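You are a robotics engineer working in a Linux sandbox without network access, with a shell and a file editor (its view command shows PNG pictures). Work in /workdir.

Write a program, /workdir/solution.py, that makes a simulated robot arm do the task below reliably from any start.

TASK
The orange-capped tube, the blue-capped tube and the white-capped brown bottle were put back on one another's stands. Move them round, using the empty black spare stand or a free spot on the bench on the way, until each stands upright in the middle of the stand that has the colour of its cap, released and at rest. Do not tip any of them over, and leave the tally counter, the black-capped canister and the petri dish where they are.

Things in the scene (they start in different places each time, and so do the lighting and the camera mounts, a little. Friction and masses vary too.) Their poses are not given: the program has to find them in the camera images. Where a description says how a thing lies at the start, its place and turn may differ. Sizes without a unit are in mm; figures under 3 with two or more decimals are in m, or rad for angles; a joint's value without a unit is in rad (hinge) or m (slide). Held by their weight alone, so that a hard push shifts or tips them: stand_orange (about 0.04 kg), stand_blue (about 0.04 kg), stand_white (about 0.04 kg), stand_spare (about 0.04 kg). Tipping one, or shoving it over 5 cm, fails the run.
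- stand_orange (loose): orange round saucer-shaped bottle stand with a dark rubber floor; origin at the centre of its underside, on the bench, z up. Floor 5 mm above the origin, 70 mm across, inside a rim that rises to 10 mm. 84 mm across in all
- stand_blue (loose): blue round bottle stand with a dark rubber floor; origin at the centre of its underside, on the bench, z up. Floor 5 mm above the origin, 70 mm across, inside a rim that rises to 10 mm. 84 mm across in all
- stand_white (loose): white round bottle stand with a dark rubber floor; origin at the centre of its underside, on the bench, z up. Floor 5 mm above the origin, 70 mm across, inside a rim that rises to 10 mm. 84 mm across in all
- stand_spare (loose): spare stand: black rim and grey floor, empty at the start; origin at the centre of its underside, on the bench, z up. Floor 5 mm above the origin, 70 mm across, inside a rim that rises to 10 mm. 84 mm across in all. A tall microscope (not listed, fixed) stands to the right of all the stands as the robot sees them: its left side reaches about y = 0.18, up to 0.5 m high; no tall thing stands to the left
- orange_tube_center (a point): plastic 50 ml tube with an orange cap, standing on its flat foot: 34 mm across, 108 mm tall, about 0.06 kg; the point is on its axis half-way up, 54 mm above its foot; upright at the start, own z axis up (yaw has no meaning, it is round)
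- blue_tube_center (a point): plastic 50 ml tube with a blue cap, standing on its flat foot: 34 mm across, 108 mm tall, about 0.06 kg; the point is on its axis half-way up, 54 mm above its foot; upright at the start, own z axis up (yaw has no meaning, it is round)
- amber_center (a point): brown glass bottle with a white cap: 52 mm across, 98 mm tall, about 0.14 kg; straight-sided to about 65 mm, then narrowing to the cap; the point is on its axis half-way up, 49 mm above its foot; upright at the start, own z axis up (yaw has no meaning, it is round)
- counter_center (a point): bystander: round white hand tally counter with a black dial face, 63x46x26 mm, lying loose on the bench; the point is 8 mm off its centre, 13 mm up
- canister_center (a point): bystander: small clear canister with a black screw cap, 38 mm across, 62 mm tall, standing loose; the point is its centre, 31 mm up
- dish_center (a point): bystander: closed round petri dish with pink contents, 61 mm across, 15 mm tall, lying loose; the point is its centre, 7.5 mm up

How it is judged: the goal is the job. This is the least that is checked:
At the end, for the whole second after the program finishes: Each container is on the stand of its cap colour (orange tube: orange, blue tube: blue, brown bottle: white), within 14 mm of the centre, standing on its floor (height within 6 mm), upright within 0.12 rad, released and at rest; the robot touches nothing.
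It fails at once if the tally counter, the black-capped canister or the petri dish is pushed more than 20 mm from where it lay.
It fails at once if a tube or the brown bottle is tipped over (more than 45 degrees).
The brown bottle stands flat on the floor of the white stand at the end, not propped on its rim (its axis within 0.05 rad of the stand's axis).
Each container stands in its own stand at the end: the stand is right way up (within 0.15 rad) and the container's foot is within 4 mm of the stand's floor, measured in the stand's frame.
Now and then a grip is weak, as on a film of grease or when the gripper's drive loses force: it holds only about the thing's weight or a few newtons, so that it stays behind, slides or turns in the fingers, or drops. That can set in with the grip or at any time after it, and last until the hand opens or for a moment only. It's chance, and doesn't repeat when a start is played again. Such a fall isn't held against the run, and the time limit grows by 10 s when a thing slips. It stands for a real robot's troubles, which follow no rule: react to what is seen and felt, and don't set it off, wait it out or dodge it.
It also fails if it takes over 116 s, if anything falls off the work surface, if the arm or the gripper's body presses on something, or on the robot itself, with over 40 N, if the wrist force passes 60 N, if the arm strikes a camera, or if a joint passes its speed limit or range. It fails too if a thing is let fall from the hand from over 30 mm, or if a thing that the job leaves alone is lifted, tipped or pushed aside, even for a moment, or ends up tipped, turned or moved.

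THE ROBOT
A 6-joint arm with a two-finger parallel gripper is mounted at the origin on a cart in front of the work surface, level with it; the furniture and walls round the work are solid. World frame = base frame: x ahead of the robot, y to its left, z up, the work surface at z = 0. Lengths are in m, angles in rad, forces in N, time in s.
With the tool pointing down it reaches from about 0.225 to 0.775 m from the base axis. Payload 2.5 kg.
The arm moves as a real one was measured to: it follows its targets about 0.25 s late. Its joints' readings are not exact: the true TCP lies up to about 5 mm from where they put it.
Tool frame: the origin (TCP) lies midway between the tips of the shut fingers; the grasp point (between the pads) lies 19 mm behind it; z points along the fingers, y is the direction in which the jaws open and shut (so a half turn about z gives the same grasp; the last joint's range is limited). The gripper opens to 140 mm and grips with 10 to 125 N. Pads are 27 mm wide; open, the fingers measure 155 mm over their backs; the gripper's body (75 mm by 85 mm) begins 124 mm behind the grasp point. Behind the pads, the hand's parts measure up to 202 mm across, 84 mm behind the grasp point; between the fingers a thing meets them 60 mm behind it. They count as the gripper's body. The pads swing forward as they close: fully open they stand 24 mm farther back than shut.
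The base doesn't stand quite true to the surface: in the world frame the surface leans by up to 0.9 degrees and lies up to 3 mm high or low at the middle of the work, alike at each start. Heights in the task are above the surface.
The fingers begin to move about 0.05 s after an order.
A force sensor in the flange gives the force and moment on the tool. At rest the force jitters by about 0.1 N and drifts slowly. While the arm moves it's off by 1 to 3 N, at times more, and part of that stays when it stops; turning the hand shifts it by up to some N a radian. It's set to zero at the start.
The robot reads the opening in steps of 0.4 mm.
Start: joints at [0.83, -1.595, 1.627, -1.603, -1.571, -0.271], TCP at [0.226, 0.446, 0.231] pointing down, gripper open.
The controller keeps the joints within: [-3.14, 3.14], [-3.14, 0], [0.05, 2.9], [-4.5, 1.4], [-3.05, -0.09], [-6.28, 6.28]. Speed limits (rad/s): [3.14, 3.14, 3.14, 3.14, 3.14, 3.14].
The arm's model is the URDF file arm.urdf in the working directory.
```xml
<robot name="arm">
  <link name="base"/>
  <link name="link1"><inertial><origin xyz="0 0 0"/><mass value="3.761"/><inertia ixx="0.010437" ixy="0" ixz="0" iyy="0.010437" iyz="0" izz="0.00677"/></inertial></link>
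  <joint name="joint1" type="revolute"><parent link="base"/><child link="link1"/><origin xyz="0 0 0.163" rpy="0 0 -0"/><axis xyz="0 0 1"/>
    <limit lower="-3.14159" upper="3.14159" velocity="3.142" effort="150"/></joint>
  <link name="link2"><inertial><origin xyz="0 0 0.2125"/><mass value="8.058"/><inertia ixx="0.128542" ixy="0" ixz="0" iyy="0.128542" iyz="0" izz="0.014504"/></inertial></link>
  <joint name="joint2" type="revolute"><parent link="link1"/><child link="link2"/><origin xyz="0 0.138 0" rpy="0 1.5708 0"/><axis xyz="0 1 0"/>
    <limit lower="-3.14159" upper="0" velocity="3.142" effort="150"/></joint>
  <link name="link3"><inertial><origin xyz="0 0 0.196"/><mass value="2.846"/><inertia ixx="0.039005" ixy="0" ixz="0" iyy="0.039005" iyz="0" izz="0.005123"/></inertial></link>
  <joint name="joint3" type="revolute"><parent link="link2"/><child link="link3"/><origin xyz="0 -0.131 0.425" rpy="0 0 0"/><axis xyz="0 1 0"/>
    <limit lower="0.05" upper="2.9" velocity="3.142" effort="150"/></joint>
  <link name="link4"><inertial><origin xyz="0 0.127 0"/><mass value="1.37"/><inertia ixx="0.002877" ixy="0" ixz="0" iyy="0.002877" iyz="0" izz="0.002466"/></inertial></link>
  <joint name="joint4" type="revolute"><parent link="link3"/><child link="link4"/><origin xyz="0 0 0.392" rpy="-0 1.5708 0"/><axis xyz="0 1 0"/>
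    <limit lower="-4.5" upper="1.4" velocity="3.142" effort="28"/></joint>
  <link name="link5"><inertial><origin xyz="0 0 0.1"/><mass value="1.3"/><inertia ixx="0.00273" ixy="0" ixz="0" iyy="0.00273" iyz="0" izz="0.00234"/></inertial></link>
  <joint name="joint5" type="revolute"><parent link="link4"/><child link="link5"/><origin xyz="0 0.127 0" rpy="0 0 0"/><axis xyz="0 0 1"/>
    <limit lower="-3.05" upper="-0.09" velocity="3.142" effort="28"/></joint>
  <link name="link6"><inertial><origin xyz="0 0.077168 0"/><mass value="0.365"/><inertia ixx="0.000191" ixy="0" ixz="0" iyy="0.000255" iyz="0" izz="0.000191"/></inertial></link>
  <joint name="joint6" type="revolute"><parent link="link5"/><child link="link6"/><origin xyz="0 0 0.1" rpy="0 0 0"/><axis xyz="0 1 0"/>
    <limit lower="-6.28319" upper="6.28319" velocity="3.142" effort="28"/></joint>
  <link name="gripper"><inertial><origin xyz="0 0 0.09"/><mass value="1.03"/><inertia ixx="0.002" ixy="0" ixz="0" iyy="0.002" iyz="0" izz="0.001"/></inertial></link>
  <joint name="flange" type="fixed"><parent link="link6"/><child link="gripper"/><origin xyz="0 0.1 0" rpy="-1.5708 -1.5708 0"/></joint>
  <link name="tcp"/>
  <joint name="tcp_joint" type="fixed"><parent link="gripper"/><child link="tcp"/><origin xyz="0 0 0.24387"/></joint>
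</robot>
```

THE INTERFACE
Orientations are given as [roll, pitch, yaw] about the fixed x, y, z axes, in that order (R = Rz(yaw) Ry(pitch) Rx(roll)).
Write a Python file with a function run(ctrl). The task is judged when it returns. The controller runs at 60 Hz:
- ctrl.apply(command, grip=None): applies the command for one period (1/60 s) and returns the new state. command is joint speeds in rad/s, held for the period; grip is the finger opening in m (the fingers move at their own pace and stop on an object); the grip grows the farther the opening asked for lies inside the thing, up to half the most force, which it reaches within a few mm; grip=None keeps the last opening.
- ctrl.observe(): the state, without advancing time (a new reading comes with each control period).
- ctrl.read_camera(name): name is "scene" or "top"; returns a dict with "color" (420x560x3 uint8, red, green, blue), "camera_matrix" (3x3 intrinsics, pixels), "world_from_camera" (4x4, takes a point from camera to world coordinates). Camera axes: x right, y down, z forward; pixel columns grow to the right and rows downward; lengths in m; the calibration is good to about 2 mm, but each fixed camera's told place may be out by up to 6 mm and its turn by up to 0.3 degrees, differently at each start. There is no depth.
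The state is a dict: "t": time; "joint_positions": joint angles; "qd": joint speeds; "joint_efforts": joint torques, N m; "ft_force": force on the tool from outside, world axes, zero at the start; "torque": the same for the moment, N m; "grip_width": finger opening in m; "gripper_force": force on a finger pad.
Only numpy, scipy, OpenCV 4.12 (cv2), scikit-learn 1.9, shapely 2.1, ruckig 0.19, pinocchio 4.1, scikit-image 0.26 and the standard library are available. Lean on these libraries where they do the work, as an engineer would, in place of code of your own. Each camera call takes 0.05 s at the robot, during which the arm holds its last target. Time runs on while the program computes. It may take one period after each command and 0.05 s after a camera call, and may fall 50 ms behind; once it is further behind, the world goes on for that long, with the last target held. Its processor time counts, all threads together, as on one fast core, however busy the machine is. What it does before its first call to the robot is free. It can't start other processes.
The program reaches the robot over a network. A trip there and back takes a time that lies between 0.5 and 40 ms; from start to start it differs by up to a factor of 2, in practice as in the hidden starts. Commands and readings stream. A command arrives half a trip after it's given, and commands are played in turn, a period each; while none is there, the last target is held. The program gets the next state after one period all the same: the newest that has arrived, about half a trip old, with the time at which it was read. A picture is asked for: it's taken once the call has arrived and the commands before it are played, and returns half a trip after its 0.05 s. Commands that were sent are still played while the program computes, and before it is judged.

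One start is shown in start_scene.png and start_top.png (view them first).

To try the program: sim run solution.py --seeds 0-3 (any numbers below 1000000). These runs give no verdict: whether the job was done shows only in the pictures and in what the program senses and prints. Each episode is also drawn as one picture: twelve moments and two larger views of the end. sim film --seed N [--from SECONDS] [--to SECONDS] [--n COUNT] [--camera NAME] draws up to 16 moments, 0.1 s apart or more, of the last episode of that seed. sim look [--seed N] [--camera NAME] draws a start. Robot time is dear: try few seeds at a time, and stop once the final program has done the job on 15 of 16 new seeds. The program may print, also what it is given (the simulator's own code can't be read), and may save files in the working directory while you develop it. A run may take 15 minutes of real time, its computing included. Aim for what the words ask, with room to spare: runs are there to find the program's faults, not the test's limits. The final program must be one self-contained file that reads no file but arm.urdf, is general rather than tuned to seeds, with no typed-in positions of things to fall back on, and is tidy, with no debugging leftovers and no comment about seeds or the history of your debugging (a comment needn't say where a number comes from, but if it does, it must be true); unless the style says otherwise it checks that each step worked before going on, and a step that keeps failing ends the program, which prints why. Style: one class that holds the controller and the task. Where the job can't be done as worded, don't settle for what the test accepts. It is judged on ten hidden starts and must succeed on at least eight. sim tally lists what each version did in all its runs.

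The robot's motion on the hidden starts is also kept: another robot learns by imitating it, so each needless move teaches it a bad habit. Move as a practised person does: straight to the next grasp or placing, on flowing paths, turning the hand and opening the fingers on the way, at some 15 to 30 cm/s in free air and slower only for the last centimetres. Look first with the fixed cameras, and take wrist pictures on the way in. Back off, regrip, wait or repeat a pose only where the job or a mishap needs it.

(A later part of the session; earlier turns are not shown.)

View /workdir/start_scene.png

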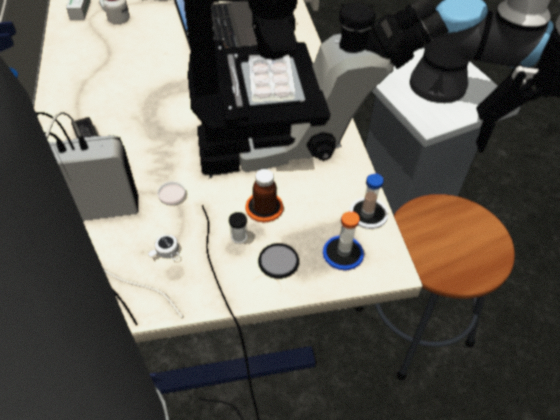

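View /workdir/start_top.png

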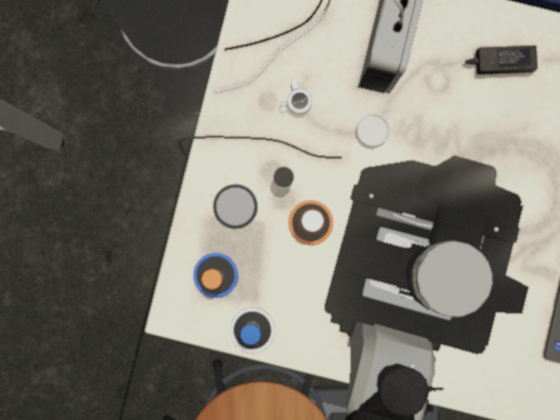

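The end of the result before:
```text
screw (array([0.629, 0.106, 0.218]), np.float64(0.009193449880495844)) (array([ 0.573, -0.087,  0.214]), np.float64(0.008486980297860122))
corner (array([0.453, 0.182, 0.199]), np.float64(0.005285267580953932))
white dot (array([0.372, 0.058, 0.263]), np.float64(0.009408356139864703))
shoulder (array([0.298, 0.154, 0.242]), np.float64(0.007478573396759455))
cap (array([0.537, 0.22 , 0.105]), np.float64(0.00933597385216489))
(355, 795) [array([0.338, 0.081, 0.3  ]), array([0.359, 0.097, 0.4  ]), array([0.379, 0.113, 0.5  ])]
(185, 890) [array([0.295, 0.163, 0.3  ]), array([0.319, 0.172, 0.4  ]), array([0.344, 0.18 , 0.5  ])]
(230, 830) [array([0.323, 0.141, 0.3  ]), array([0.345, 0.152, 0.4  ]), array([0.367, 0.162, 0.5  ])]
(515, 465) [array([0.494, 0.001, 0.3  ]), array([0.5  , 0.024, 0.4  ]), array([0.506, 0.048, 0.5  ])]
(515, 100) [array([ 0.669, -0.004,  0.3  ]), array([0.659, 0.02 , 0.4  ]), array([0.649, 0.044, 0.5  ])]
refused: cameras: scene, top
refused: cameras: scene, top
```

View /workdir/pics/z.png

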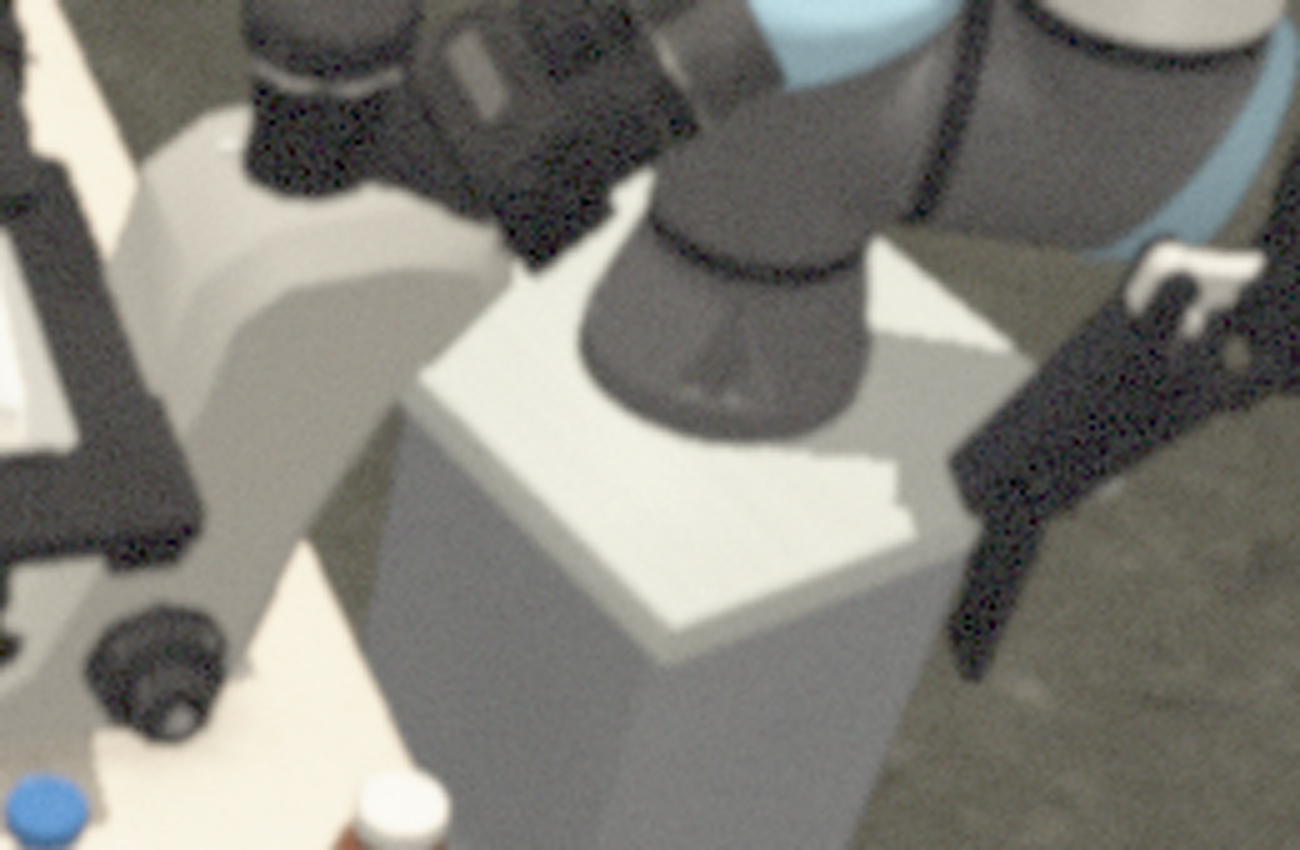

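```bash
cd /workdir; cat > vis.py <<'E'
import numpy as np, cv2
from scipy.ndimage import map_coordinates
class View:
    def __init__(s,shot):
        s.img=shot['color'].astype(np.float32); s.K=shot['camera_matrix']; s.T=shot['world_from_camera'].copy()
    def project(s,P):
        c=(np.asarray(P)-s.T[:3,3])@s.T[:3,:3]
        return c[...,:2]/c[...,2:]*np.diag(s.K)[:2]+s.K[:2,2]
    def lift(s,uv,z):
        v=s.T[:3,:3]@np.linalg.solve(s.K,[*uv,1.]); o=s.T[:3,3]
        return o+v*(z-o[2])/v[2]
    def sample(s,uv):
        uv=uv.astype(np.float32); sh=uv.shape[:-1]; uv=uv.reshape(-1,sh[-1],2)
        return cv2.remap(s.img,uv,None,cv2.INTER_LINEAR,borderMode=cv2.BORDER_REPLICATE).reshape(*sh,3)
A=np.linspace(0,2*np.pi,48,endpoint=False); U=np.c_[np.cos(A),np.sin(A),0*A]
def circles(v,r,z,n):
    st=.002; xs=np.arange(.25,.85,st); ys=np.arange(.1,.6,st)
    G=np.stack([*np.meshgrid(xs,ys),np.full((len(ys),len(xs)),z)],-1)
    im=v.sample(v.project(G))
    gx=cv2.Sobel(im,-1,1,0,scale=1/8);gy=cv2.Sobel(im,-1,0,1,scale=1/8)
    a=(gx*gx-gy*gy).sum(-1);b=(2*gx*gy).sum(-1);m=(gx*gx+gy*gy).sum(-1)+150
    h=int(r/st)+4;X,Y=np.meshgrid(*[np.arange(-h,h+1)]*2);w=np.exp(-.5*(np.hypot(X,Y)-r/st)**2/.7**2);w/=w.sum();th=2*np.arctan2(Y,X)
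    S=cv2.filter2D(a/m,-1,w*np.cos(th))+cv2.filter2D(b/m,-1,w*np.sin(th))
    out=[]
    for _ in range(n):
        i,j=np.unravel_index(S.argmax(),S.shape);out.append((G[i,j].copy(),S[i,j]));cv2.circle(S,(int(j),int(i)),int(r/st),-1,-1)
    return out
def fit(v,c,r,span=.005):
    c=c.copy()
    for it in range(2):
        d=np.linspace(-span,span,21)
        pr=v.sample(v.project(c+U[:,None]*(r+d)[None,:,None]))
        g=np.linalg.norm(pr[:,4:]-pr[:,:-4],axis=-1); dd=d[2:-2]
        w=np.maximum(g-.7*g.max(1,keepdims=True),0)+1e-9; e=(w*dd).sum(1)/w.sum(1)
        M=np.c_[U[:,:2],np.ones(len(U))];W=np.ones(len(U))
        for _ in range(8):
            x=np.linalg.lstsq(M*W[:,None],e*W,rcond=None)[0];res=e-M@x;W=1/(1+(res/.0008)**2)
        c[:2]+=x[:2]
    return c,r+x[2],(abs(res)<.001).mean()
if __name__=='__main__':
    import pickle,time
    np.set_printoptions(precision=3,suppress=True,linewidth=200)
    for s in range(24):
        v=View(pickle.load(open(f'data/s{s}.pkl','rb'))['top'][0]);t=time.time()
        print('seed',s)
        for c,sc in circles(v,.0365,.007,5):
            c,r,q=fit(v,c,.036,.004)
            col=[np.median(v.sample(v.project(c+U*rr)),0).astype(int) for rr in (.031,.039,.048)]
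            print('  st',c,'%.2f %.4f %.2f'%(sc,r,q),*col)
        if s<8:
          for c,sc in circles(v,.018,.11,6):
            c,r,q=fit(v,c,.018)
            col=[np.median(v.sample(v.project(c+U*rr)),0).astype(int) for rr in (.01,.023)]
            print('  cap',c,'%.2f %.4f %.2f'%(sc,r,q),*col)
E
python vis.py
```

```text
seed 0
  st [0.469 0.298 0.007] 0.89 0.0372 0.71 [51 52 51] [ 86 120 177] [220 212 197]
  st [0.619 0.238 0.007] 0.89 0.0363 0.42 [62 50 47] [221 156 104] [221 213 197]
  st [0.452 0.422 0.007] 0.87 0.0378 0.71 [158 158 155] [85 84 79] [222 215 198]
  st [0.62  0.352 0.007] 0.80 0.0339 0.98 [58 57 54] [223 221 211] [219 211 195]
  st [0.733 0.375 0.007] 0.30 0.0363 0.52 [222 214 198] [218 210 194] [218 211 195]
  cap [0.616 0.236 0.11 ] 0.97 0.0190 1.00 [237 235 226] [82 52 35]
  cap [0.473 0.295 0.11 ] 0.93 0.0177 1.00 [230 151  95] [51 50 48]
  cap [0.619 0.35  0.11 ] 0.89 0.0174 0.92 [ 72 124 188] [52 50 48]
  cap [0.693 0.297 0.11 ] 0.78 0.0172 0.67 [103 102  99] [207 202 188]
  cap [0.433 0.459 0.11 ] 0.36 0.0213 0.60 [223 215 199] [158 151 137]
  cap [0.733 0.38  0.11 ] 0.33 0.0182 0.56 [220 212 196] [209 202 186]
seed 1
  st [0.396 0.282 0.007] 0.91 0.0366 0.56 [59 48 42] [217 154 100] [223 212 190]
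  st [0.446 0.414 0.007] 0.91 0.0370 0.73 [51 51 49] [ 95 129 179] [223 212 190]
  st [0.576 0.404 0.007] 0.86 0.0378 0.79 [155 154 147] [83 82 77] [218 207 185]
  st [0.534 0.221 0.007] 0.77 0.0338 1.00 [57 55 49] [222 219 200] [225 214 192]
  st [0.274 0.163 0.007] 0.33 0.0346 0.33 [76 74 70] [133 109  84] [152 129  83]
  cap [0.401 0.28  0.11 ] 0.96 0.0188 1.00 [239 234 219] [102  58  38]
  cap [0.67  0.235 0.11 ] 0.89 0.0169 0.98 [48 46 44] [215 204 182]
  cap [0.534 0.223 0.11 ] 0.88 0.0172 1.00 [ 70 121 178] [50 48 43]
  cap [0.444 0.41  0.11 ] 0.87 0.0178 0.81 [231 149  94] [ 72 103 113]
  cap [0.683 0.305 0.11 ] 0.76 0.0169 0.58 [95 93 87] [212 203 185]
  cap [0.659 0.244 0.11 ] 0.35 0.0180 0.38 [112 105  92] [195 185 164]
seed 2
  st [0.447 0.419 0.007] 0.88 0.0360 0.77 [41 41 40] [ 91 119 176] [225 216 199]
  st [0.651 0.259 0.007] 0.88 0.0341 1.00 [48 40 35] [217 148  92] [216 207 190]
  st [0.399 0.301 0.007] 0.85 0.0378 0.77 [152 149 144] [94 91 87] [222 213 195]
  st [0.584 0.408 0.007] 0.80 0.0339 1.00 [48 47 44] [221 218 207] [211 202 184]
  st [0.809 0.163 0.007] 0.35 0.0341 0.65 [191 183 173] [212 203 186] [215 206 189]
  cap [0.651 0.257 0.11 ] 0.95 0.0190 1.00 [229 225 215] [85 51 33]
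  cap [0.583 0.403 0.11 ] 0.88 0.0174 0.85 [ 64 114 175] [43 41 39]
  cap [0.518 0.343 0.11 ] 0.87 0.0172 0.94 [45 43 42] [185 177 161]
  cap [0.448 0.42  0.11 ] 0.87 0.0178 1.00 [222 142  89] [70 85 87]
  cap [0.557 0.263 0.11 ] 0.77 0.0170 0.62 [84 83 81] [197 191 180]
  cap [0.517 0.31  0.11 ] 0.60 0.0180 0.60 [111 105  93] [190 181 165]
seed 3
  st [0.454 0.402 0.007] 0.91 0.0356 0.85 [52 53 55] [104 136 187] [222 214 201]
  st [0.494 0.249 0.007] 0.89 0.0340 1.00 [62 53 49] [235 161 106] [221 213 200]
  st [0.39  0.291 0.007] 0.86 0.0364 0.69 [194 191 192] [90 87 86] [221 214 200]
  st [0.578 0.399 0.007] 0.80 0.0338 1.00 [60 59 57] [230 228 218] [206 198 186]
  st [0.347 0.149 0.007] 0.31 0.0363 0.42 [220 212 198] [216 208 195] [133 128 120]
  cap [0.493 0.251 0.11 ] 0.96 0.0190 1.00 [251 247 241] [86 51 35]
  cap [0.645 0.236 0.11 ] 0.94 0.0170 0.96 [53 52 51] [208 201 187]
  cap [0.452 0.4   0.11 ] 0.89 0.0174 1.00 [240 160 103] [74 96 98]
  cap [0.577 0.4   0.11 ] 0.88 0.0195 0.54 [ 77 129 198] [77 77 81]
  cap [0.678 0.312 0.11 ] 0.75 0.0169 0.62 [96 96 96] [218 213 201]
  cap [0.73  0.374 0.11 ] 0.33 0.0178 0.50 [219 211 198] [208 200 187]
seed 4
  st [0.428 0.372 0.007] 0.92 0.0363 0.71 [45 45 46] [ 99 136 194] [214 216 206]
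  st [0.485 0.268 0.007] 0.91 0.0340 1.00 [50 42 39] [204 157 100] [214 217 204]
  st [0.63  0.227 0.007] 0.88 0.0376 0.77 [173 172 170] [94 92 90] [215 218 208]
  st [0.574 0.41  0.007] 0.79 0.0337 1.00 [52 51 50] [209 211 210] [210 203 187]
  st [0.343 0.158 0.007] 0.30 0.0368 0.35 [214 216 205] [213 210 193] [126 124 113]
  cap [0.487 0.264 0.11 ] 0.96 0.0189 1.00 [215 217 219] [86 46 31]
  cap [0.43  0.371 0.11 ] 0.89 0.0175 1.00 [210 161  95] [58 68 75]
  cap [0.575 0.406 0.11 ] 0.89 0.0173 0.79 [ 76 133 199] [47 47 44]
  cap [0.646 0.327 0.11 ] 0.63 0.0176 0.58 [105 107 108] [210 212 206]
  cap [0.764 0.098 0.11 ] 0.46 0.0174 0.83 [50 48 46] [213 210 193]
  cap [0.302 0.153 0.11 ] 0.42 0.0198 0.50 [100 103 100] [88 88 84]
seed 5
  st [0.44  0.412 0.007] 0.91 0.0367 0.71 [47 42 41] [ 99 135 193] [215 217 203]
  st [0.586 0.406 0.007] 0.89 0.0341 0.92 [54 44 39] [205 157  97] [212 207 188]
  st [0.595 0.23  0.007] 0.86 0.0375 0.79 [186 181 172] [102 100  94] [215 218 201]
  st [0.486 0.257 0.007] 0.78 0.0337 1.00 [53 51 49] [210 211 212] [215 218 203]
  st [0.764 0.184 0.007] 0.35 0.0363 0.50 [209 210 195] [212 207 189] [215 215 195]
  cap [0.583 0.405 0.11 ] 0.95 0.0189 1.00 [216 218 221] [103  58  35]
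  cap [0.671 0.283 0.11 ] 0.94 0.0174 1.00 [52 50 47] [209 203 183]
  cap [0.488 0.257 0.11 ] 0.91 0.0174 1.00 [ 78 135 199] [45 42 39]
  cap [0.443 0.413 0.11 ] 0.84 0.0177 0.96 [211 161  95] [67 78 82]
  cap [0.685 0.347 0.11 ] 0.66 0.0145 1.00 [71 70 69] [200 200 186]
  cap [0.426 0.46  0.11 ] 0.32 0.0185 0.48 [215 217 203] [175 176 161]
seed 6
  st [0.452 0.398 0.007] 0.89 0.0344 0.77 [75 71 68] [206 164 108] [215 215 209]
  st [0.61  0.276 0.007] 0.87 0.0361 0.67 [89 89 86] [115 139 196] [215 214 204]
  st [0.404 0.292 0.007] 0.85 0.0380 0.71 [171 173 175] [108 108 109] [215 215 209]
  st [0.569 0.409 0.007] 0.79 0.0340 1.00 [77 78 78] [208 208 208] [207 200 189]
  st [0.28  0.159 0.007] 0.30 0.0357 0.40 [82 79 73] [136 113  76] [159 117  77]
  cap [0.646 0.18  0.11 ] 0.92 0.0174 0.98 [93 91 88] [216 215 207]
  cap [0.452 0.4   0.11 ] 0.91 0.0187 1.00 [216 216 216] [111  76  61]
  cap [0.608 0.272 0.11 ] 0.88 0.0172 1.00 [212 165 113] [89 87 84]
  cap [0.57  0.409 0.11 ] 0.86 0.0188 0.56 [ 90 136 202] [97 95 93]
  cap [0.668 0.339 0.11 ] 0.64 0.0146 1.00 [98 98 97] [208 208 202]
  cap [0.293 0.154 0.11 ] 0.35 0.0203 0.54 [107 104 109] [77 76 78]
seed 7
  st [0.537 0.252 0.007] 0.92 0.0362 0.62 [42 42 43] [ 93 125 185] [216 212 197]
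  st [0.459 0.412 0.007] 0.91 0.0341 1.00 [44 39 36] [205 154  96] [215 213 198]
  st [0.578 0.404 0.007] 0.86 0.0379 0.73 [157 160 156] [92 93 90] [203 196 181]
  st [0.405 0.307 0.007] 0.77 0.0338 1.00 [50 49 47] [210 211 209] [215 212 197]
  st [0.28  0.155 0.007] 0.32 0.0360 0.29 [54 55 54] [104  78  66] [143 115  74]
  cap [0.462 0.409 0.11 ] 0.96 0.0188 1.00 [216 217 217] [88 49 32]
  cap [0.663 0.206 0.11 ] 0.95 0.0173 0.98 [46 45 45] [213 208 193]
  cap [0.534 0.253 0.11 ] 0.94 0.0175 1.00 [212 152  91] [39 38 37]
  cap [0.4   0.304 0.11 ] 0.77 0.0173 0.67 [ 68 123 189] [81 76 70]
  cap [0.67  0.307 0.11 ] 0.67 0.0145 1.00 [63 64 65] [200 195 185]
  cap [0.73  0.381 0.11 ] 0.32 0.0179 0.46 [215 211 196] [205 198 183]
seed 8
  st [0.453 0.402 0.007] 0.92 0.0342 1.00 [53 46 38] [205 166 100] [214 218 199]
  st [0.524 0.289 0.007] 0.91 0.0355 0.75 [48 48 45] [ 91 125 178] [208 195 172]
  st [0.396 0.305 0.007] 0.87 0.0374 0.71 [198 194 183] [96 94 87] [214 218 198]
  st [0.572 0.395 0.007] 0.82 0.0339 1.00 [54 53 49] [210 212 210] [214 217 193]
  st [0.277 0.157 0.007] 0.30 0.0349 0.44 [57 55 52] [90 82 71] [148 113  75]
seed 9
  st [0.413 0.228 0.007] 0.90 0.0342 0.96 [54 47 43] [208 162 101] [217 216 199]
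  st [0.528 0.309 0.007] 0.89 0.0348 0.85 [47 46 46] [ 86 121 182] [191 183 168]
  st [0.444 0.416 0.007] 0.87 0.0375 0.71 [178 175 169] [88 86 81] [217 215 198]
  st [0.576 0.411 0.007] 0.79 0.0339 1.00 [54 52 49] [210 211 208] [195 187 171]
  st [0.773 0.19  0.007] 0.33 0.0358 0.50 [211 208 195] [204 197 183] [216 209 192]
seed 10
  st [0.563 0.233 0.007] 0.88 0.0342 0.94 [94 81 72] [229 162 115] [223 212 194]
  st [0.479 0.331 0.007] 0.88 0.0353 0.62 [88 79 75] [116 142 191] [207 196 178]
  st [0.585 0.409 0.007] 0.82 0.0379 0.62 [172 165 161] [108 101  96] [204 193 176]
  st [0.423 0.224 0.007] 0.76 0.0339 1.00 [93 83 76] [233 225 215] [223 212 194]
  st [0.728 0.377 0.007] 0.35 0.0363 0.44 [221 210 193] [212 203 187] [213 202 186]
seed 11
  st [0.445 0.402 0.007] 0.89 0.0342 1.00 [51 41 36] [212 135  83] [213 205 190]
  st [0.577 0.399 0.007] 0.86 0.0378 0.75 [135 135 136] [80 78 77] [210 201 187]
  st [0.387 0.302 0.007] 0.85 0.0367 0.56 [46 56 78] [ 93 119 180] [160 152 139]
  st [0.498 0.252 0.007] 0.79 0.0338 1.00 [51 50 48] [217 215 204] [201 193 178]
  st [0.251 0.157 0.007] 0.36 0.0363 0.48 [103 101 104] [103 101  98] [107 101  83]
seed 12
  st [0.59  0.321 0.007] 0.92 0.0356 0.52 [42 43 46] [ 98 135 194] [204 197 184]
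  st [0.644 0.21  0.007] 0.91 0.0340 1.00 [50 43 38] [212 160 101] [221 215 201]
  st [0.402 0.312 0.007] 0.85 0.0378 0.73 [156 160 156] [88 89 88] [219 212 198]
  st [0.498 0.411 0.007] 0.79 0.0338 1.00 [52 52 50] [215 215 213] [217 211 196]
  st [0.731 0.379 0.007] 0.30 0.0358 0.44 [220 214 200] [215 209 195] [217 211 196]
seed 13
  st [0.459 0.409 0.007] 0.90 0.0371 0.67 [75 73 69] [111 137 188] [218 211 197]
  st [0.591 0.338 0.007] 0.84 0.0342 1.00 [92 81 71] [229 164 111] [195 188 175]
  st [0.414 0.306 0.007] 0.82 0.0381 0.73 [176 173 173] [120 117 112] [217 211 197]
  st [0.525 0.241 0.007] 0.79 0.0340 1.00 [87 82 76] [231 231 220] [219 213 198]
  st [0.73  0.347 0.007] 0.29 0.0358 0.42 [211 205 191] [216 210 197] [216 210 195]
seed 14
  st [0.522 0.27  0.007] 0.89 0.0343 1.00 [51 45 37] [225 153  96] [220 210 193]
  st [0.584 0.412 0.007] 0.84 0.0376 0.60 [161 160 157] [84 82 80] [204 195 178]
  st [0.46  0.409 0.007] 0.82 0.0357 0.60 [43 43 40] [ 76 119 183] [185 175 160]
  st [0.405 0.303 0.007] 0.75 0.0339 1.00 [47 48 46] [216 213 202] [201 191 174]
  st [0.726 0.381 0.007] 0.32 0.0363 0.62 [219 209 192] [199 189 173] [213 203 186]
seed 15
  st [0.576 0.41  0.007] 0.89 0.0344 0.92 [80 78 74] [111 146 201] [204 200 186]
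  st [0.462 0.414 0.007] 0.89 0.0344 0.90 [83 79 73] [204 165 111] [213 214 203]
  st [0.39  0.306 0.007] 0.83 0.0380 0.71 [184 181 177] [126 123 118] [214 215 203]
  st [0.505 0.31  0.007] 0.79 0.0342 1.00 [88 87 81] [209 210 208] [204 196 180]
  st [0.728 0.378 0.007] 0.31 0.0361 0.48 [214 215 204] [213 215 203] [214 215 202]
seed 16
  st [0.571 0.404 0.007] 0.92 0.0368 0.69 [46 46 46] [ 96 130 191] [201 194 177]
  st [0.436 0.415 0.007] 0.92 0.0352 0.69 [53 44 39] [204 152  96] [215 217 201]
  st [0.615 0.252 0.007] 0.87 0.0376 0.69 [168 169 162] [90 90 85] [214 213 196]
  st [0.476 0.303 0.007] 0.79 0.0338 1.00 [53 52 51] [209 211 209] [215 215 198]
  st [0.611 0.147 0.007] 0.39 0.0353 0.35 [212 215 199] [215 218 203] [215 218 203]
seed 17
  st [0.565 0.415 0.007] 0.84 0.0345 1.00 [81 70 61] [210 144  92] [203 189 167]
  st [0.499 0.321 0.007] 0.83 0.0359 0.58 [84 76 67] [104 124 168] [192 178 157]
  st [0.61  0.264 0.007] 0.82 0.0377 0.67 [166 161 148] [114 107  95] [215 202 180]
  st [0.404 0.245 0.007] 0.76 0.0340 1.00 [90 82 72] [215 211 192] [221 208 186]
  st [0.271 0.159 0.007] 0.31 0.0351 0.38 [85 79 71] [127  98  77] [155 120  79]
seed 18
  st [0.64  0.212 0.007] 0.89 0.0338 1.00 [61 48 42] [231 160 105] [223 213 195]
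  st [0.591 0.414 0.007] 0.88 0.0361 0.71 [48 52 54] [ 87 128 187] [201 191 174]
  st [0.399 0.3   0.007] 0.87 0.0377 0.81 [175 169 168] [96 93 88] [222 212 194]
  st [0.529 0.303 0.007] 0.80 0.0338 1.00 [57 54 51] [225 222 209] [192 183 166]
  st [0.726 0.383 0.007] 0.46 0.0356 0.33 [212 203 184] [184 176 160] [217 207 189]
seed 19
  st [0.445 0.426 0.007] 0.87 0.0371 0.73 [83 79 84] [109 130 177] [219 210 193]
  st [0.402 0.314 0.007] 0.86 0.0342 1.00 [92 78 69] [217 156 110] [220 211 194]
  st [0.602 0.283 0.007] 0.83 0.0375 0.71 [173 168 164] [116 110 105] [216 207 190]
  st [0.581 0.411 0.007] 0.78 0.0339 1.00 [85 82 77] [221 222 216] [206 197 181]
  st [0.432 0.462 0.007] 0.30 0.0365 0.38 [218 208 192] [126 116 100] [76 71 64]
seed 20
  st [0.569 0.25  0.007] 0.85 0.0374 0.73 [35 47 49] [ 76 103 122] [143 137 123]
  st [0.392 0.29  0.007] 0.84 0.0381 0.73 [140 140 138] [82 81 79] [205 197 181]
  st [0.573 0.388 0.007] 0.82 0.0341 1.00 [54 49 44] [222 150  90] [176 169 155]
  st [0.46  0.4   0.007] 0.78 0.0339 1.00 [56 57 54] [224 225 213] [202 195 179]
  st [0.776 0.149 0.007] 0.40 0.0355 0.38 [205 198 184] [208 200 185] [206 198 182]
seed 21
  st [0.597 0.407 0.007] 0.85 0.0376 0.71 [83 79 76] [109 122 173] [196 189 177]
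  st [0.533 0.306 0.007] 0.83 0.0345 1.00 [91 82 76] [212 158 107] [190 183 170]
  st [0.46  0.432 0.007] 0.82 0.0378 0.75 [160 158 154] [109 105 101] [215 208 195]
  st [0.427 0.256 0.007] 0.77 0.0342 1.00 [78 73 69] [214 214 209] [219 212 199]
  st [0.533 0.436 0.007] 0.32 0.0372 0.38 [211 204 190] [162 155 164] [149 141 139]
seed 22
  st [0.392 0.294 0.007] 0.92 0.0361 0.67 [44 45 43] [103 136 195] [215 216 202]
  st [0.525 0.231 0.007] 0.91 0.0340 1.00 [48 41 36] [208 168 102] [217 217 205]
  st [0.576 0.399 0.007] 0.87 0.0376 0.67 [178 171 168] [94 90 88] [213 212 193]
  st [0.438 0.413 0.007] 0.81 0.0339 1.00 [51 50 48] [211 211 212] [216 217 204]
  st [0.762 0.185 0.007] 0.35 0.0356 0.56 [198 196 186] [215 212 195] [216 214 196]
seed 23
  st [0.477 0.392 0.007] 0.88 0.0370 0.67 [32 37 39] [ 87 116 163] [203 191 171]
  st [0.575 0.324 0.007] 0.87 0.0342 1.00 [45 34 27] [193 123  76] [174 163 145]
  st [0.603 0.21  0.007] 0.85 0.0374 0.75 [144 139 131] [71 69 64] [194 183 163]
  st [0.406 0.301 0.007] 0.72 0.0338 1.00 [43 41 37] [199 191 175] [185 174 154]
  st [0.801 0.138 0.007] 0.36 0.0373 0.33 [203 195 178] [207 196 177] [216 204 184]
```

```bash
cd /workdir; cat > kin.py <<'E'
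import numpy as np, pinocchio as pin
M=pin.buildModelFromUrdf('/workdir/arm.urdf');D=M.createData();F=M.getFrameId('tcp')
Q0=np.array([0.83,-1.595,1.627,-1.603,-1.571,-0.271])
def fk(q):
    pin.framesForwardKinematics(M,D,q);T=D.oMf[F];return T.translation-0.019*T.rotation[:,2],T.rotation.copy()
def ik(p,R,q,n=30):
    q=q.copy();t=p+0.019*R[:,2]
    for _ in range(n):
        J=pin.computeFrameJacobian(M,D,q,F,pin.LOCAL_WORLD_ALIGNED);pin.framesForwardKinematics(M,D,q);T=D.oMf[F]
        e=np.r_[t-T.translation,pin.log3(R@T.rotation.T)]
        if e@e<1e-12:break
        dq=J.T@np.linalg.solve(J@J.T+1e-6*np.eye(6),e);q+=dq*min(1,.4/abs(dq).max())
    return q
def hand(az,tilt,sg=1):
    z=-np.array([np.sin(tilt)*np.cos(az),np.sin(tilt)*np.sin(az),np.cos(tilt)]);y=sg*np.array([np.sin(az),-np.cos(az),0]);return np.c_[np.cross(y,z),y,z]
if __name__=='__main__':
    import pickle,vis
    np.set_printoptions(precision=3,suppress=True,linewidth=200)
    print(fk(Q0))
    P=[c for s in range(24) for c,_ in vis.circles(vis.View(pickle.load(open(f'data/s{s}.pkl','rb'))['top'][0]),.0365,.007,4)]
    P=np.array(P);print(P.min(0),P.max(0))
    sph=[(3,[0,0,z],.04) for z in np.linspace(0,.39,9)]+[(4,[0,y,0],.045) for y in (-.02,.05,.12)]+[(5,[0,y,z],.045) for y,z in ((-.02,.1),(0,0),(.06,.1))]
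    for az in (75,90,105,120):
      for tl in (0,20,25,30,35,40):
        R=hand(np.radians(az),np.radians(tl));cl=[];Q=[]
        for p in P:
          for z in (.05,.2):
            q=ik(np.r_[p[:2],z],R,Q0);Q.append(q);fk(q)
            c=[]
            for j,o,r in sph:
                w=D.oMi[j].act(np.array(o,float));c.append(np.linalg.norm(np.maximum([.2-w[0],w[1]-.18,w[2]-.5],0))-r)
            cl.append(min(c))
        Q=np.array(Q);print(az,tl,np.percentile(cl,[0,5,25]),Q.min(0),Q.max(0))
E
python kin.py
```

```text
(array([0.226, 0.446, 0.25 ]), array([[ 0.453,  0.892,  0.   ],
       [ 0.892, -0.453,  0.   ],
       [ 0.   ,  0.   , -1.   ]]))
[0.386 0.208 0.007] [0.652 0.432 0.007]
75 0 [-0.045 -0.045 -0.045] [ 0.113 -1.657  1.039 -2.144 -1.571 -1.196] [ 0.546 -0.962  2.094 -1.578 -1.571 -0.763]
75 20 [-0.045 -0.045 -0.04 ] [ 0.256 -1.451  0.487 -1.882 -1.872 -1.026] [ 0.657 -0.715  1.863 -1.088 -1.78  -0.622]
75 25 [-0.045 -0.04  -0.04 ] [ 0.287 -1.395  0.208 -1.804 -1.94  -0.978] [ 0.679 -0.564  1.803 -0.888 -1.822 -0.584]
75 30 [-0.04 -0.04 -0.04] [ 0.315 -1.338 -0.395 -1.722 -2.003 -0.927] [ 0.699 -0.261  1.742 -0.508 -1.861 -0.545]
75 35 [-0.04 -0.04 -0.04] [ 0.34  -1.281 -0.393 -1.636 -2.063 -0.873] [ 0.716 -0.252  1.681 -0.443 -1.897 -0.504]
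75 40 [-0.04 -0.04 -0.04] [ 0.364 -1.222 -0.102 -1.547 -2.119 -0.815] [ 0.732 -0.188  1.619 -0.552 -1.929 -0.462]
90 0 [-0.045 -0.045 -0.045] [ 0.113 -1.657  1.039 -2.144 -1.571 -1.458] [ 0.546 -0.962  2.094 -1.578 -1.571 -1.025]
90 20 [-0.045 -0.045 -0.04 ] [ 0.272 -1.5    0.672 -1.983 -1.907 -1.283] [ 0.687 -0.787  1.933 -1.244 -1.838 -0.853]
90 25 [-0.045 -0.04  -0.04 ] [ 0.307 -1.455  0.551 -1.927 -1.985 -1.234] [ 0.716 -0.73   1.889 -1.136 -1.895 -0.806]
90 30 [-0.04 -0.04 -0.04] [ 0.34  -1.408  0.399 -1.863 -2.062 -1.183] [ 0.742 -0.643  1.844 -1.008 -1.948 -0.757]
90 35 [-0.04 -0.04 -0.04] [ 0.37  -1.359  0.141 -1.793 -2.135 -1.128] [ 0.765 -0.5    1.798 -0.819 -1.997 -0.706]
90 40 [-0.04 -0.04 -0.04] [ 0.398 -1.309 -0.387 -1.716 -2.205 -1.069] [ 0.787 -0.231  1.75  -0.479 -2.042 -0.653]
105 0 [-0.045 -0.045 -0.045] [ 0.113 -1.657  1.039 -2.144 -1.571 -1.72 ] [ 0.546 -0.962  2.094 -1.578 -1.571 -1.286]
105 20 [-0.045 -0.045 -0.04 ] [ 0.278 -1.558  0.845 -2.104 -1.92  -1.554] [ 0.71  -0.847  2.013 -1.407 -1.884 -1.098]
105 25 [-0.045 -0.041 -0.04 ] [ 0.316 -1.524  0.79  -2.075 -2.006 -1.511] [ 0.745 -0.808  1.988 -1.35  -1.954 -1.046]
105 30 [-0.04 -0.04 -0.04] [ 0.352 -1.489  0.733 -2.038 -2.092 -1.466] [ 0.777 -0.767  1.961 -1.285 -2.021 -0.992]
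105 35 [-0.04  -0.04  -0.038] [ 0.387 -1.451  0.671 -2.001 -2.176 -1.419] [ 0.806 -0.722  1.933 -1.213 -2.084 -0.935]
105 40 [-0.04  -0.04  -0.034] [ 0.418 -1.41   0.604 -1.961 -2.259 -1.368] [ 0.832 -0.674  1.902 -1.131 -2.142 -0.873]
120 0 [-0.045 -0.045 -0.045] [ 0.113 -1.657  1.039 -2.144 -1.571 -1.982] [ 0.546 -0.962  2.094 -1.578 -1.571 -1.548]
120 20 [-0.045 -0.045 -0.04 ] [ 0.273 -1.621  1.004 -2.237 -1.92  -1.837] [ 0.724 -0.906  2.098 -1.574 -1.908 -1.358]
120 25 [-0.045 -0.045 -0.04 ] [ 0.312 -1.601  0.995 -2.245 -2.007 -1.804] [ 0.764 -0.883  2.093 -1.562 -1.994 -1.307]
120 30 [-0.045 -0.04  -0.04 ] [ 0.35  -1.577  0.985 -2.261 -2.094 -1.771] [ 0.801 -0.857  2.087 -1.545 -2.072 -1.253]
120 35 [-0.04 -0.04 -0.04] [ 0.386 -1.549  0.975 -2.277 -2.182 -1.738] [ 0.835 -0.827  2.078 -1.501 -2.148 -1.196]
120 40 [-0.04  -0.04  -0.036] [ 0.42  -1.519  0.964 -2.295 -2.269 -1.705] [ 0.866 -0.796  2.066 -1.449 -2.221 -1.135]
```

```bash
cd /workdir; python - <<'E'
import pickle,numpy as np,cv2,vis
V=[{c:vis.View(pickle.load(open(f'data/s{s}.pkl','rb'))[c][0]) for c in('top','scene')} for s in range(24)]
a=[v['scene'].project([.33,.12,.38])[1] for v in V];b=[-v['top'].project([.3,.12,.38])[1] for v in V]
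print(np.round(a),np.round(b))
s1,s2=np.argmax(a),np.argmax(b);print(s1,s2)
f=lambda im:cv2.resize(((im/255)**.5*255).astype(np.uint8),None,fx=4,fy=4,interpolation=cv2.INTER_CUBIC)[...,::-1]
cv2.imwrite('pics/z.png',np.hstack([f(V[s1]['scene'].img[0:200,240:500]),f(V[s2]['top'].img[220:420,280:520])]))
E
```

View /workdir/pics/z.png

```text
[  0. -16.  -1.  -2.   1.  -2.   0.   5.   5.  15.  -5.  -1.   7.   5.
  -7.   0.  -0. -15.  -2.   0. -14.  -6.  -5. -11.] [-449. -427. -428. -431. -450. -431. -430. -433. -433. -436. -427. -448.
 -435. -432. -444. -437. -425. -429. -433. -434. -433. -451. -446. -431.]
9 16
```

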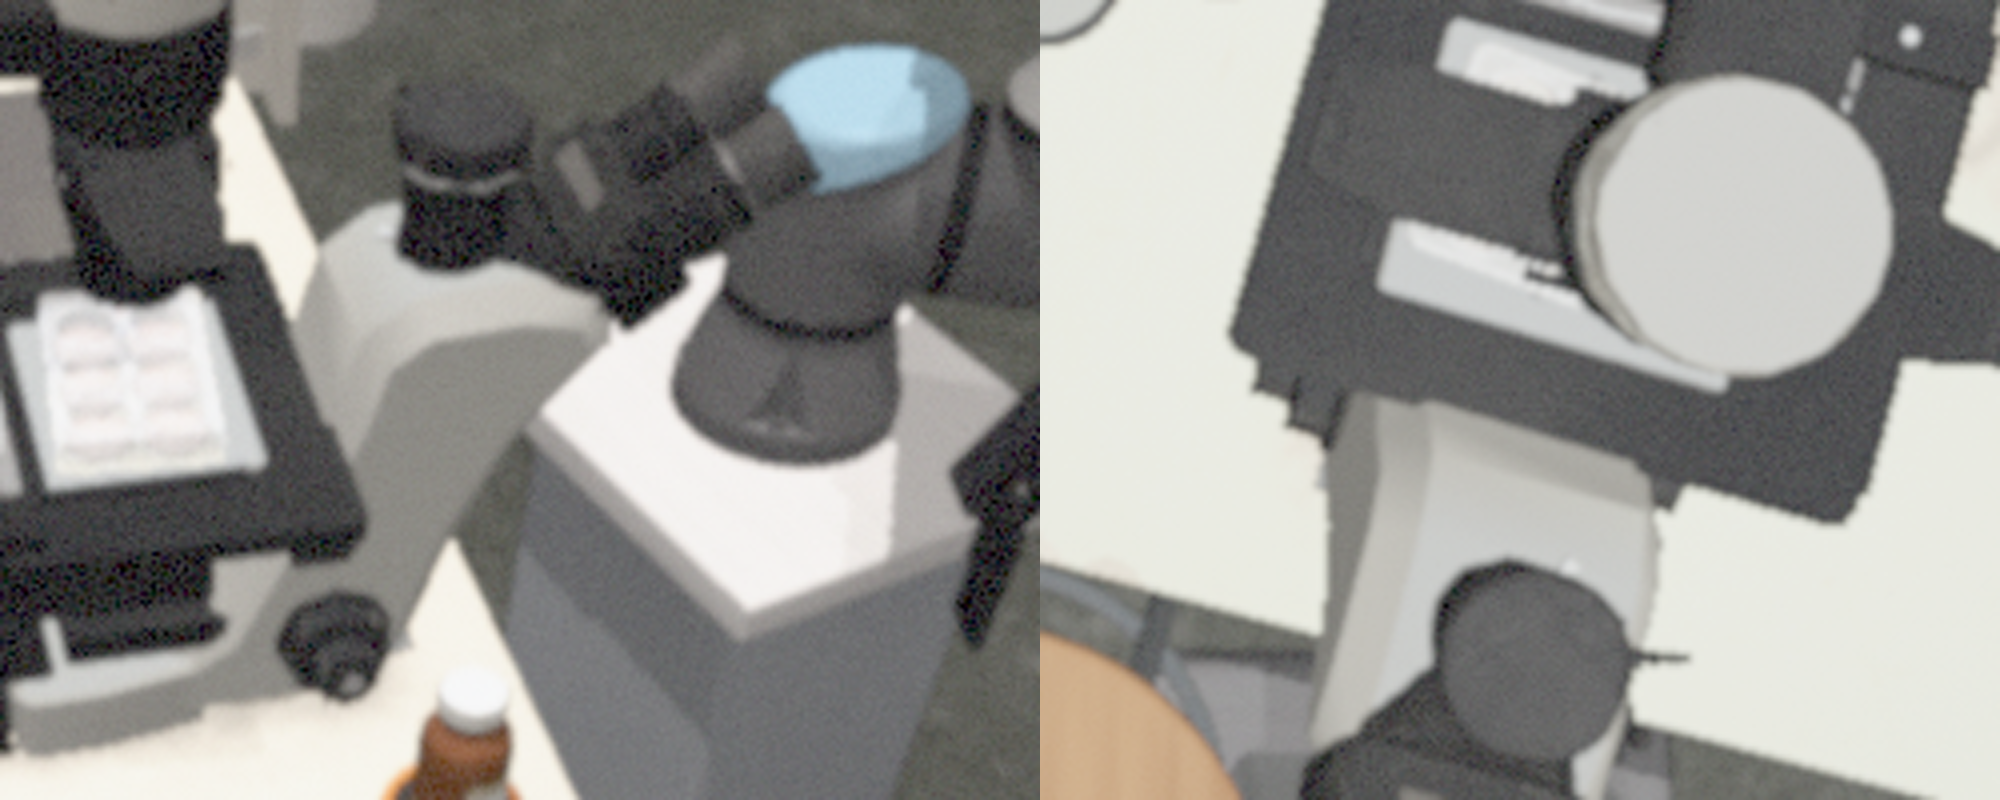

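```bash
cd /workdir; cat > clr.py <<'E'
import pickle,numpy as np,cv2,vis
from kin import *
np.set_printoptions(precision=3,suppress=True,linewidth=200)
S=vis.View(pickle.load(open('data/s9.pkl','rb'))['scene'][0]);T=vis.View(pickle.load(open('data/s16.pkl','rb'))['top'][0])
s=lambda u,v:(240+u/4,v/4);t=lambda u,v:(280+(u-1040)/4,220+v/4)
def tri(a,b):
    z=min(np.arange(0,.6,.002),key=lambda z:np.linalg.norm(S.lift(s(*a),z)-T.lift(t(*b),z)));return S.lift(s(*a),z),T.lift(t(*b),z)
port=tri((463,112),(1535,665));print(port)
print('lamp',[T.lift(t(1745,225),z) for z in (.45,.5)], 'bino', tri((580,175),(1420,795)))
n=np.array([.26,.966,0])
for uv,off in (((800,140),.033),((745,55),-.033)):
    z=min(np.arange(0,.6,.002),key=lambda z:abs((S.lift(s(*uv),z)-port[0])@n-off));print('eye',S.lift(s(*uv),z))
E
python clr.py
```

```text
(array([0.341, 0.076, 0.334]), array([0.344, 0.074, 0.334]))
lamp [array([0.503, 0.024, 0.45 ]), array([0.504, 0.036, 0.5  ])] bino (array([0.292, 0.113, 0.306]), array([0.292, 0.112, 0.306]))
eye [0.19  0.152 0.318]
eye [0.176 0.087 0.328]
```

```bash
cd /workdir; cat > clr.py <<'E'
import pickle,numpy as np,cv2,vis
from kin import *
np.set_printoptions(precision=3,suppress=True,linewidth=200)
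P=np.array([c for s in range(24) for c,_ in vis.circles(vis.View(pickle.load(open(f'data/s{s}.pkl','rb'))['top'][0]),.0365,.007,4)])
sph=[(2,[0,0,z],.052) for z in np.linspace(0.05,.425,16)]+[(3,[0,0,z],.04) for z in np.linspace(0,.39,14)]+[(3,[0,y,0],.058) for y in (0,.08)]+[(4,[0,y,0],.045) for y in (-.02,.05,.12)]+[(5,[0,y,z],.045) for y,z in ((-.02,.1),(0,0),(.06,.1))]
def seg(a,b,r):return [(np.array(a)+t*(np.array(b)-a),r) for t in np.linspace(0,1,12)]
G={'eye':seg([.19,.152,.318],[.28,.135,.28],.025)+seg([.176,.087,.328],[.26,.075,.28],.025),'port':seg([.342,.075,.31],[.342,.075,.2],.04)+seg([.29,.11,.28],[.29,.11,.2],.05),'lamp':seg([.504,.036,.48],[.504,.036,.25],.06)+seg([.504,.036,.48],[.66,0,.48],.05)+seg([.66,0,.2],[.66,0,.48],.06)}
for az in (90,105,120,135,150):
  for tl in (0,15,20,25,30,35):
    R=hand(np.radians(az),np.radians(tl));cl=[]
    for p in P:
      for z in (.055,.09):
        q=ik(np.r_[p[:2],z],R,Q0);fk(q)
        W=np.array([D.oMi[j].act(np.array(o,float)) for j,o,r in sph]);r=np.array([s[2] for s in sph])
        cl.append([min((np.linalg.norm(W-c,axis=1)-r-rr).min() for c,rr in g) for g in G.values()])
    cl=np.array(cl);print(az,tl,cl.min(0),[P[i//2,:2] for i in cl.argmin(0)])
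E
python clr.py
```

```text
90 0 [ 0.027 -0.015 -0.083] [array([0.652, 0.262]), array([0.404, 0.244]), array([0.602, 0.208])]
90 15 [ 0.025  0.013 -0.01 ] [array([0.652, 0.262]), array([0.412, 0.226]), array([0.646, 0.208])]
90 20 [0.024 0.032 0.008] [array([0.652, 0.262]), array([0.412, 0.226]), array([0.646, 0.208])]
90 25 [0.021 0.053 0.026] [array([0.652, 0.262]), array([0.412, 0.226]), array([0.646, 0.208])]
90 30 [0.019 0.063 0.041] [array([0.652, 0.262]), array([0.598, 0.406]), array([0.646, 0.208])]
90 35 [0.018 0.052 0.056] [array([0.652, 0.262]), array([0.598, 0.406]), array([0.646, 0.208])]
105 0 [ 0.027 -0.015 -0.083] [array([0.652, 0.262]), array([0.404, 0.244]), array([0.602, 0.208])]
105 15 [ 0.036  0.001 -0.017] [array([0.652, 0.262]), array([0.412, 0.226]), array([0.602, 0.208])]
105 20 [0.038 0.016 0.006] [array([0.652, 0.262]), array([0.422, 0.224]), array([0.602, 0.208])]
105 25 [0.039 0.033 0.029] [array([0.652, 0.262]), array([0.412, 0.226]), array([0.602, 0.208])]
105 30 [0.039 0.045 0.047] [array([0.652, 0.262]), array([0.412, 0.226]), array([0.646, 0.208])]
105 35 [0.039 0.058 0.064] [array([0.652, 0.262]), array([0.422, 0.224]), array([0.646, 0.208])]
120 0 [ 0.027 -0.015 -0.083] [array([0.652, 0.262]), array([0.404, 0.244]), array([0.602, 0.208])]
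120 15 [ 0.032 -0.012 -0.027] [array([0.412, 0.226]), array([0.422, 0.224]), array([0.602, 0.208])]
120 20 [ 0.024 -0.001 -0.006] [array([0.412, 0.226]), array([0.422, 0.224]), array([0.602, 0.208])]
120 25 [0.02  0.002 0.016] [array([0.412, 0.226]), array([0.412, 0.226]), array([0.602, 0.208])]
120 30 [0.021 0.009 0.036] [array([0.412, 0.226]), array([0.412, 0.226]), array([0.602, 0.208])]
120 35 [0.028 0.02  0.055] [array([0.412, 0.226]), array([0.412, 0.226]), array([0.646, 0.208])]
135 0 [ 0.027 -0.015 -0.083] [array([0.652, 0.262]), array([0.404, 0.244]), array([0.602, 0.208])]
135 15 [ 0.014 -0.022 -0.036] [array([0.412, 0.226]), array([0.422, 0.224]), array([0.646, 0.208])]
135 20 [ 0.003 -0.022 -0.021] [array([0.412, 0.226]), array([0.412, 0.226]), array([0.646, 0.208])]
135 25 [-0.01  -0.028 -0.004] [array([0.412, 0.226]), array([0.422, 0.224]), array([0.646, 0.208])]
135 30 [-0.019 -0.028  0.013] [array([0.412, 0.226]), array([0.422, 0.224]), array([0.646, 0.208])]
135 35 [-0.019 -0.021  0.03 ] [array([0.412, 0.226]), array([0.422, 0.224]), array([0.646, 0.208])]
150 0 [ 0.027 -0.015 -0.083] [array([0.652, 0.262]), array([0.404, 0.244]), array([0.602, 0.208])]
150 15 [-0.003 -0.026 -0.054] [array([0.412, 0.226]), array([0.422, 0.224]), array([0.646, 0.208])]
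150 20 [-0.016 -0.036 -0.04 ] [array([0.412, 0.226]), array([0.422, 0.224]), array([0.646, 0.208])]
150 25 [-0.031 -0.049 -0.024] [array([0.404, 0.244]), array([0.422, 0.224]), array([0.646, 0.208])]
150 30 [-0.05  -0.054 -0.008] [array([0.412, 0.226]), array([0.422, 0.224]), array([0.646, 0.208])]
150 35 [-0.067 -0.048  0.009] [array([0.422, 0.224]), array([0.422, 0.224]), array([0.646, 0.208])]
```

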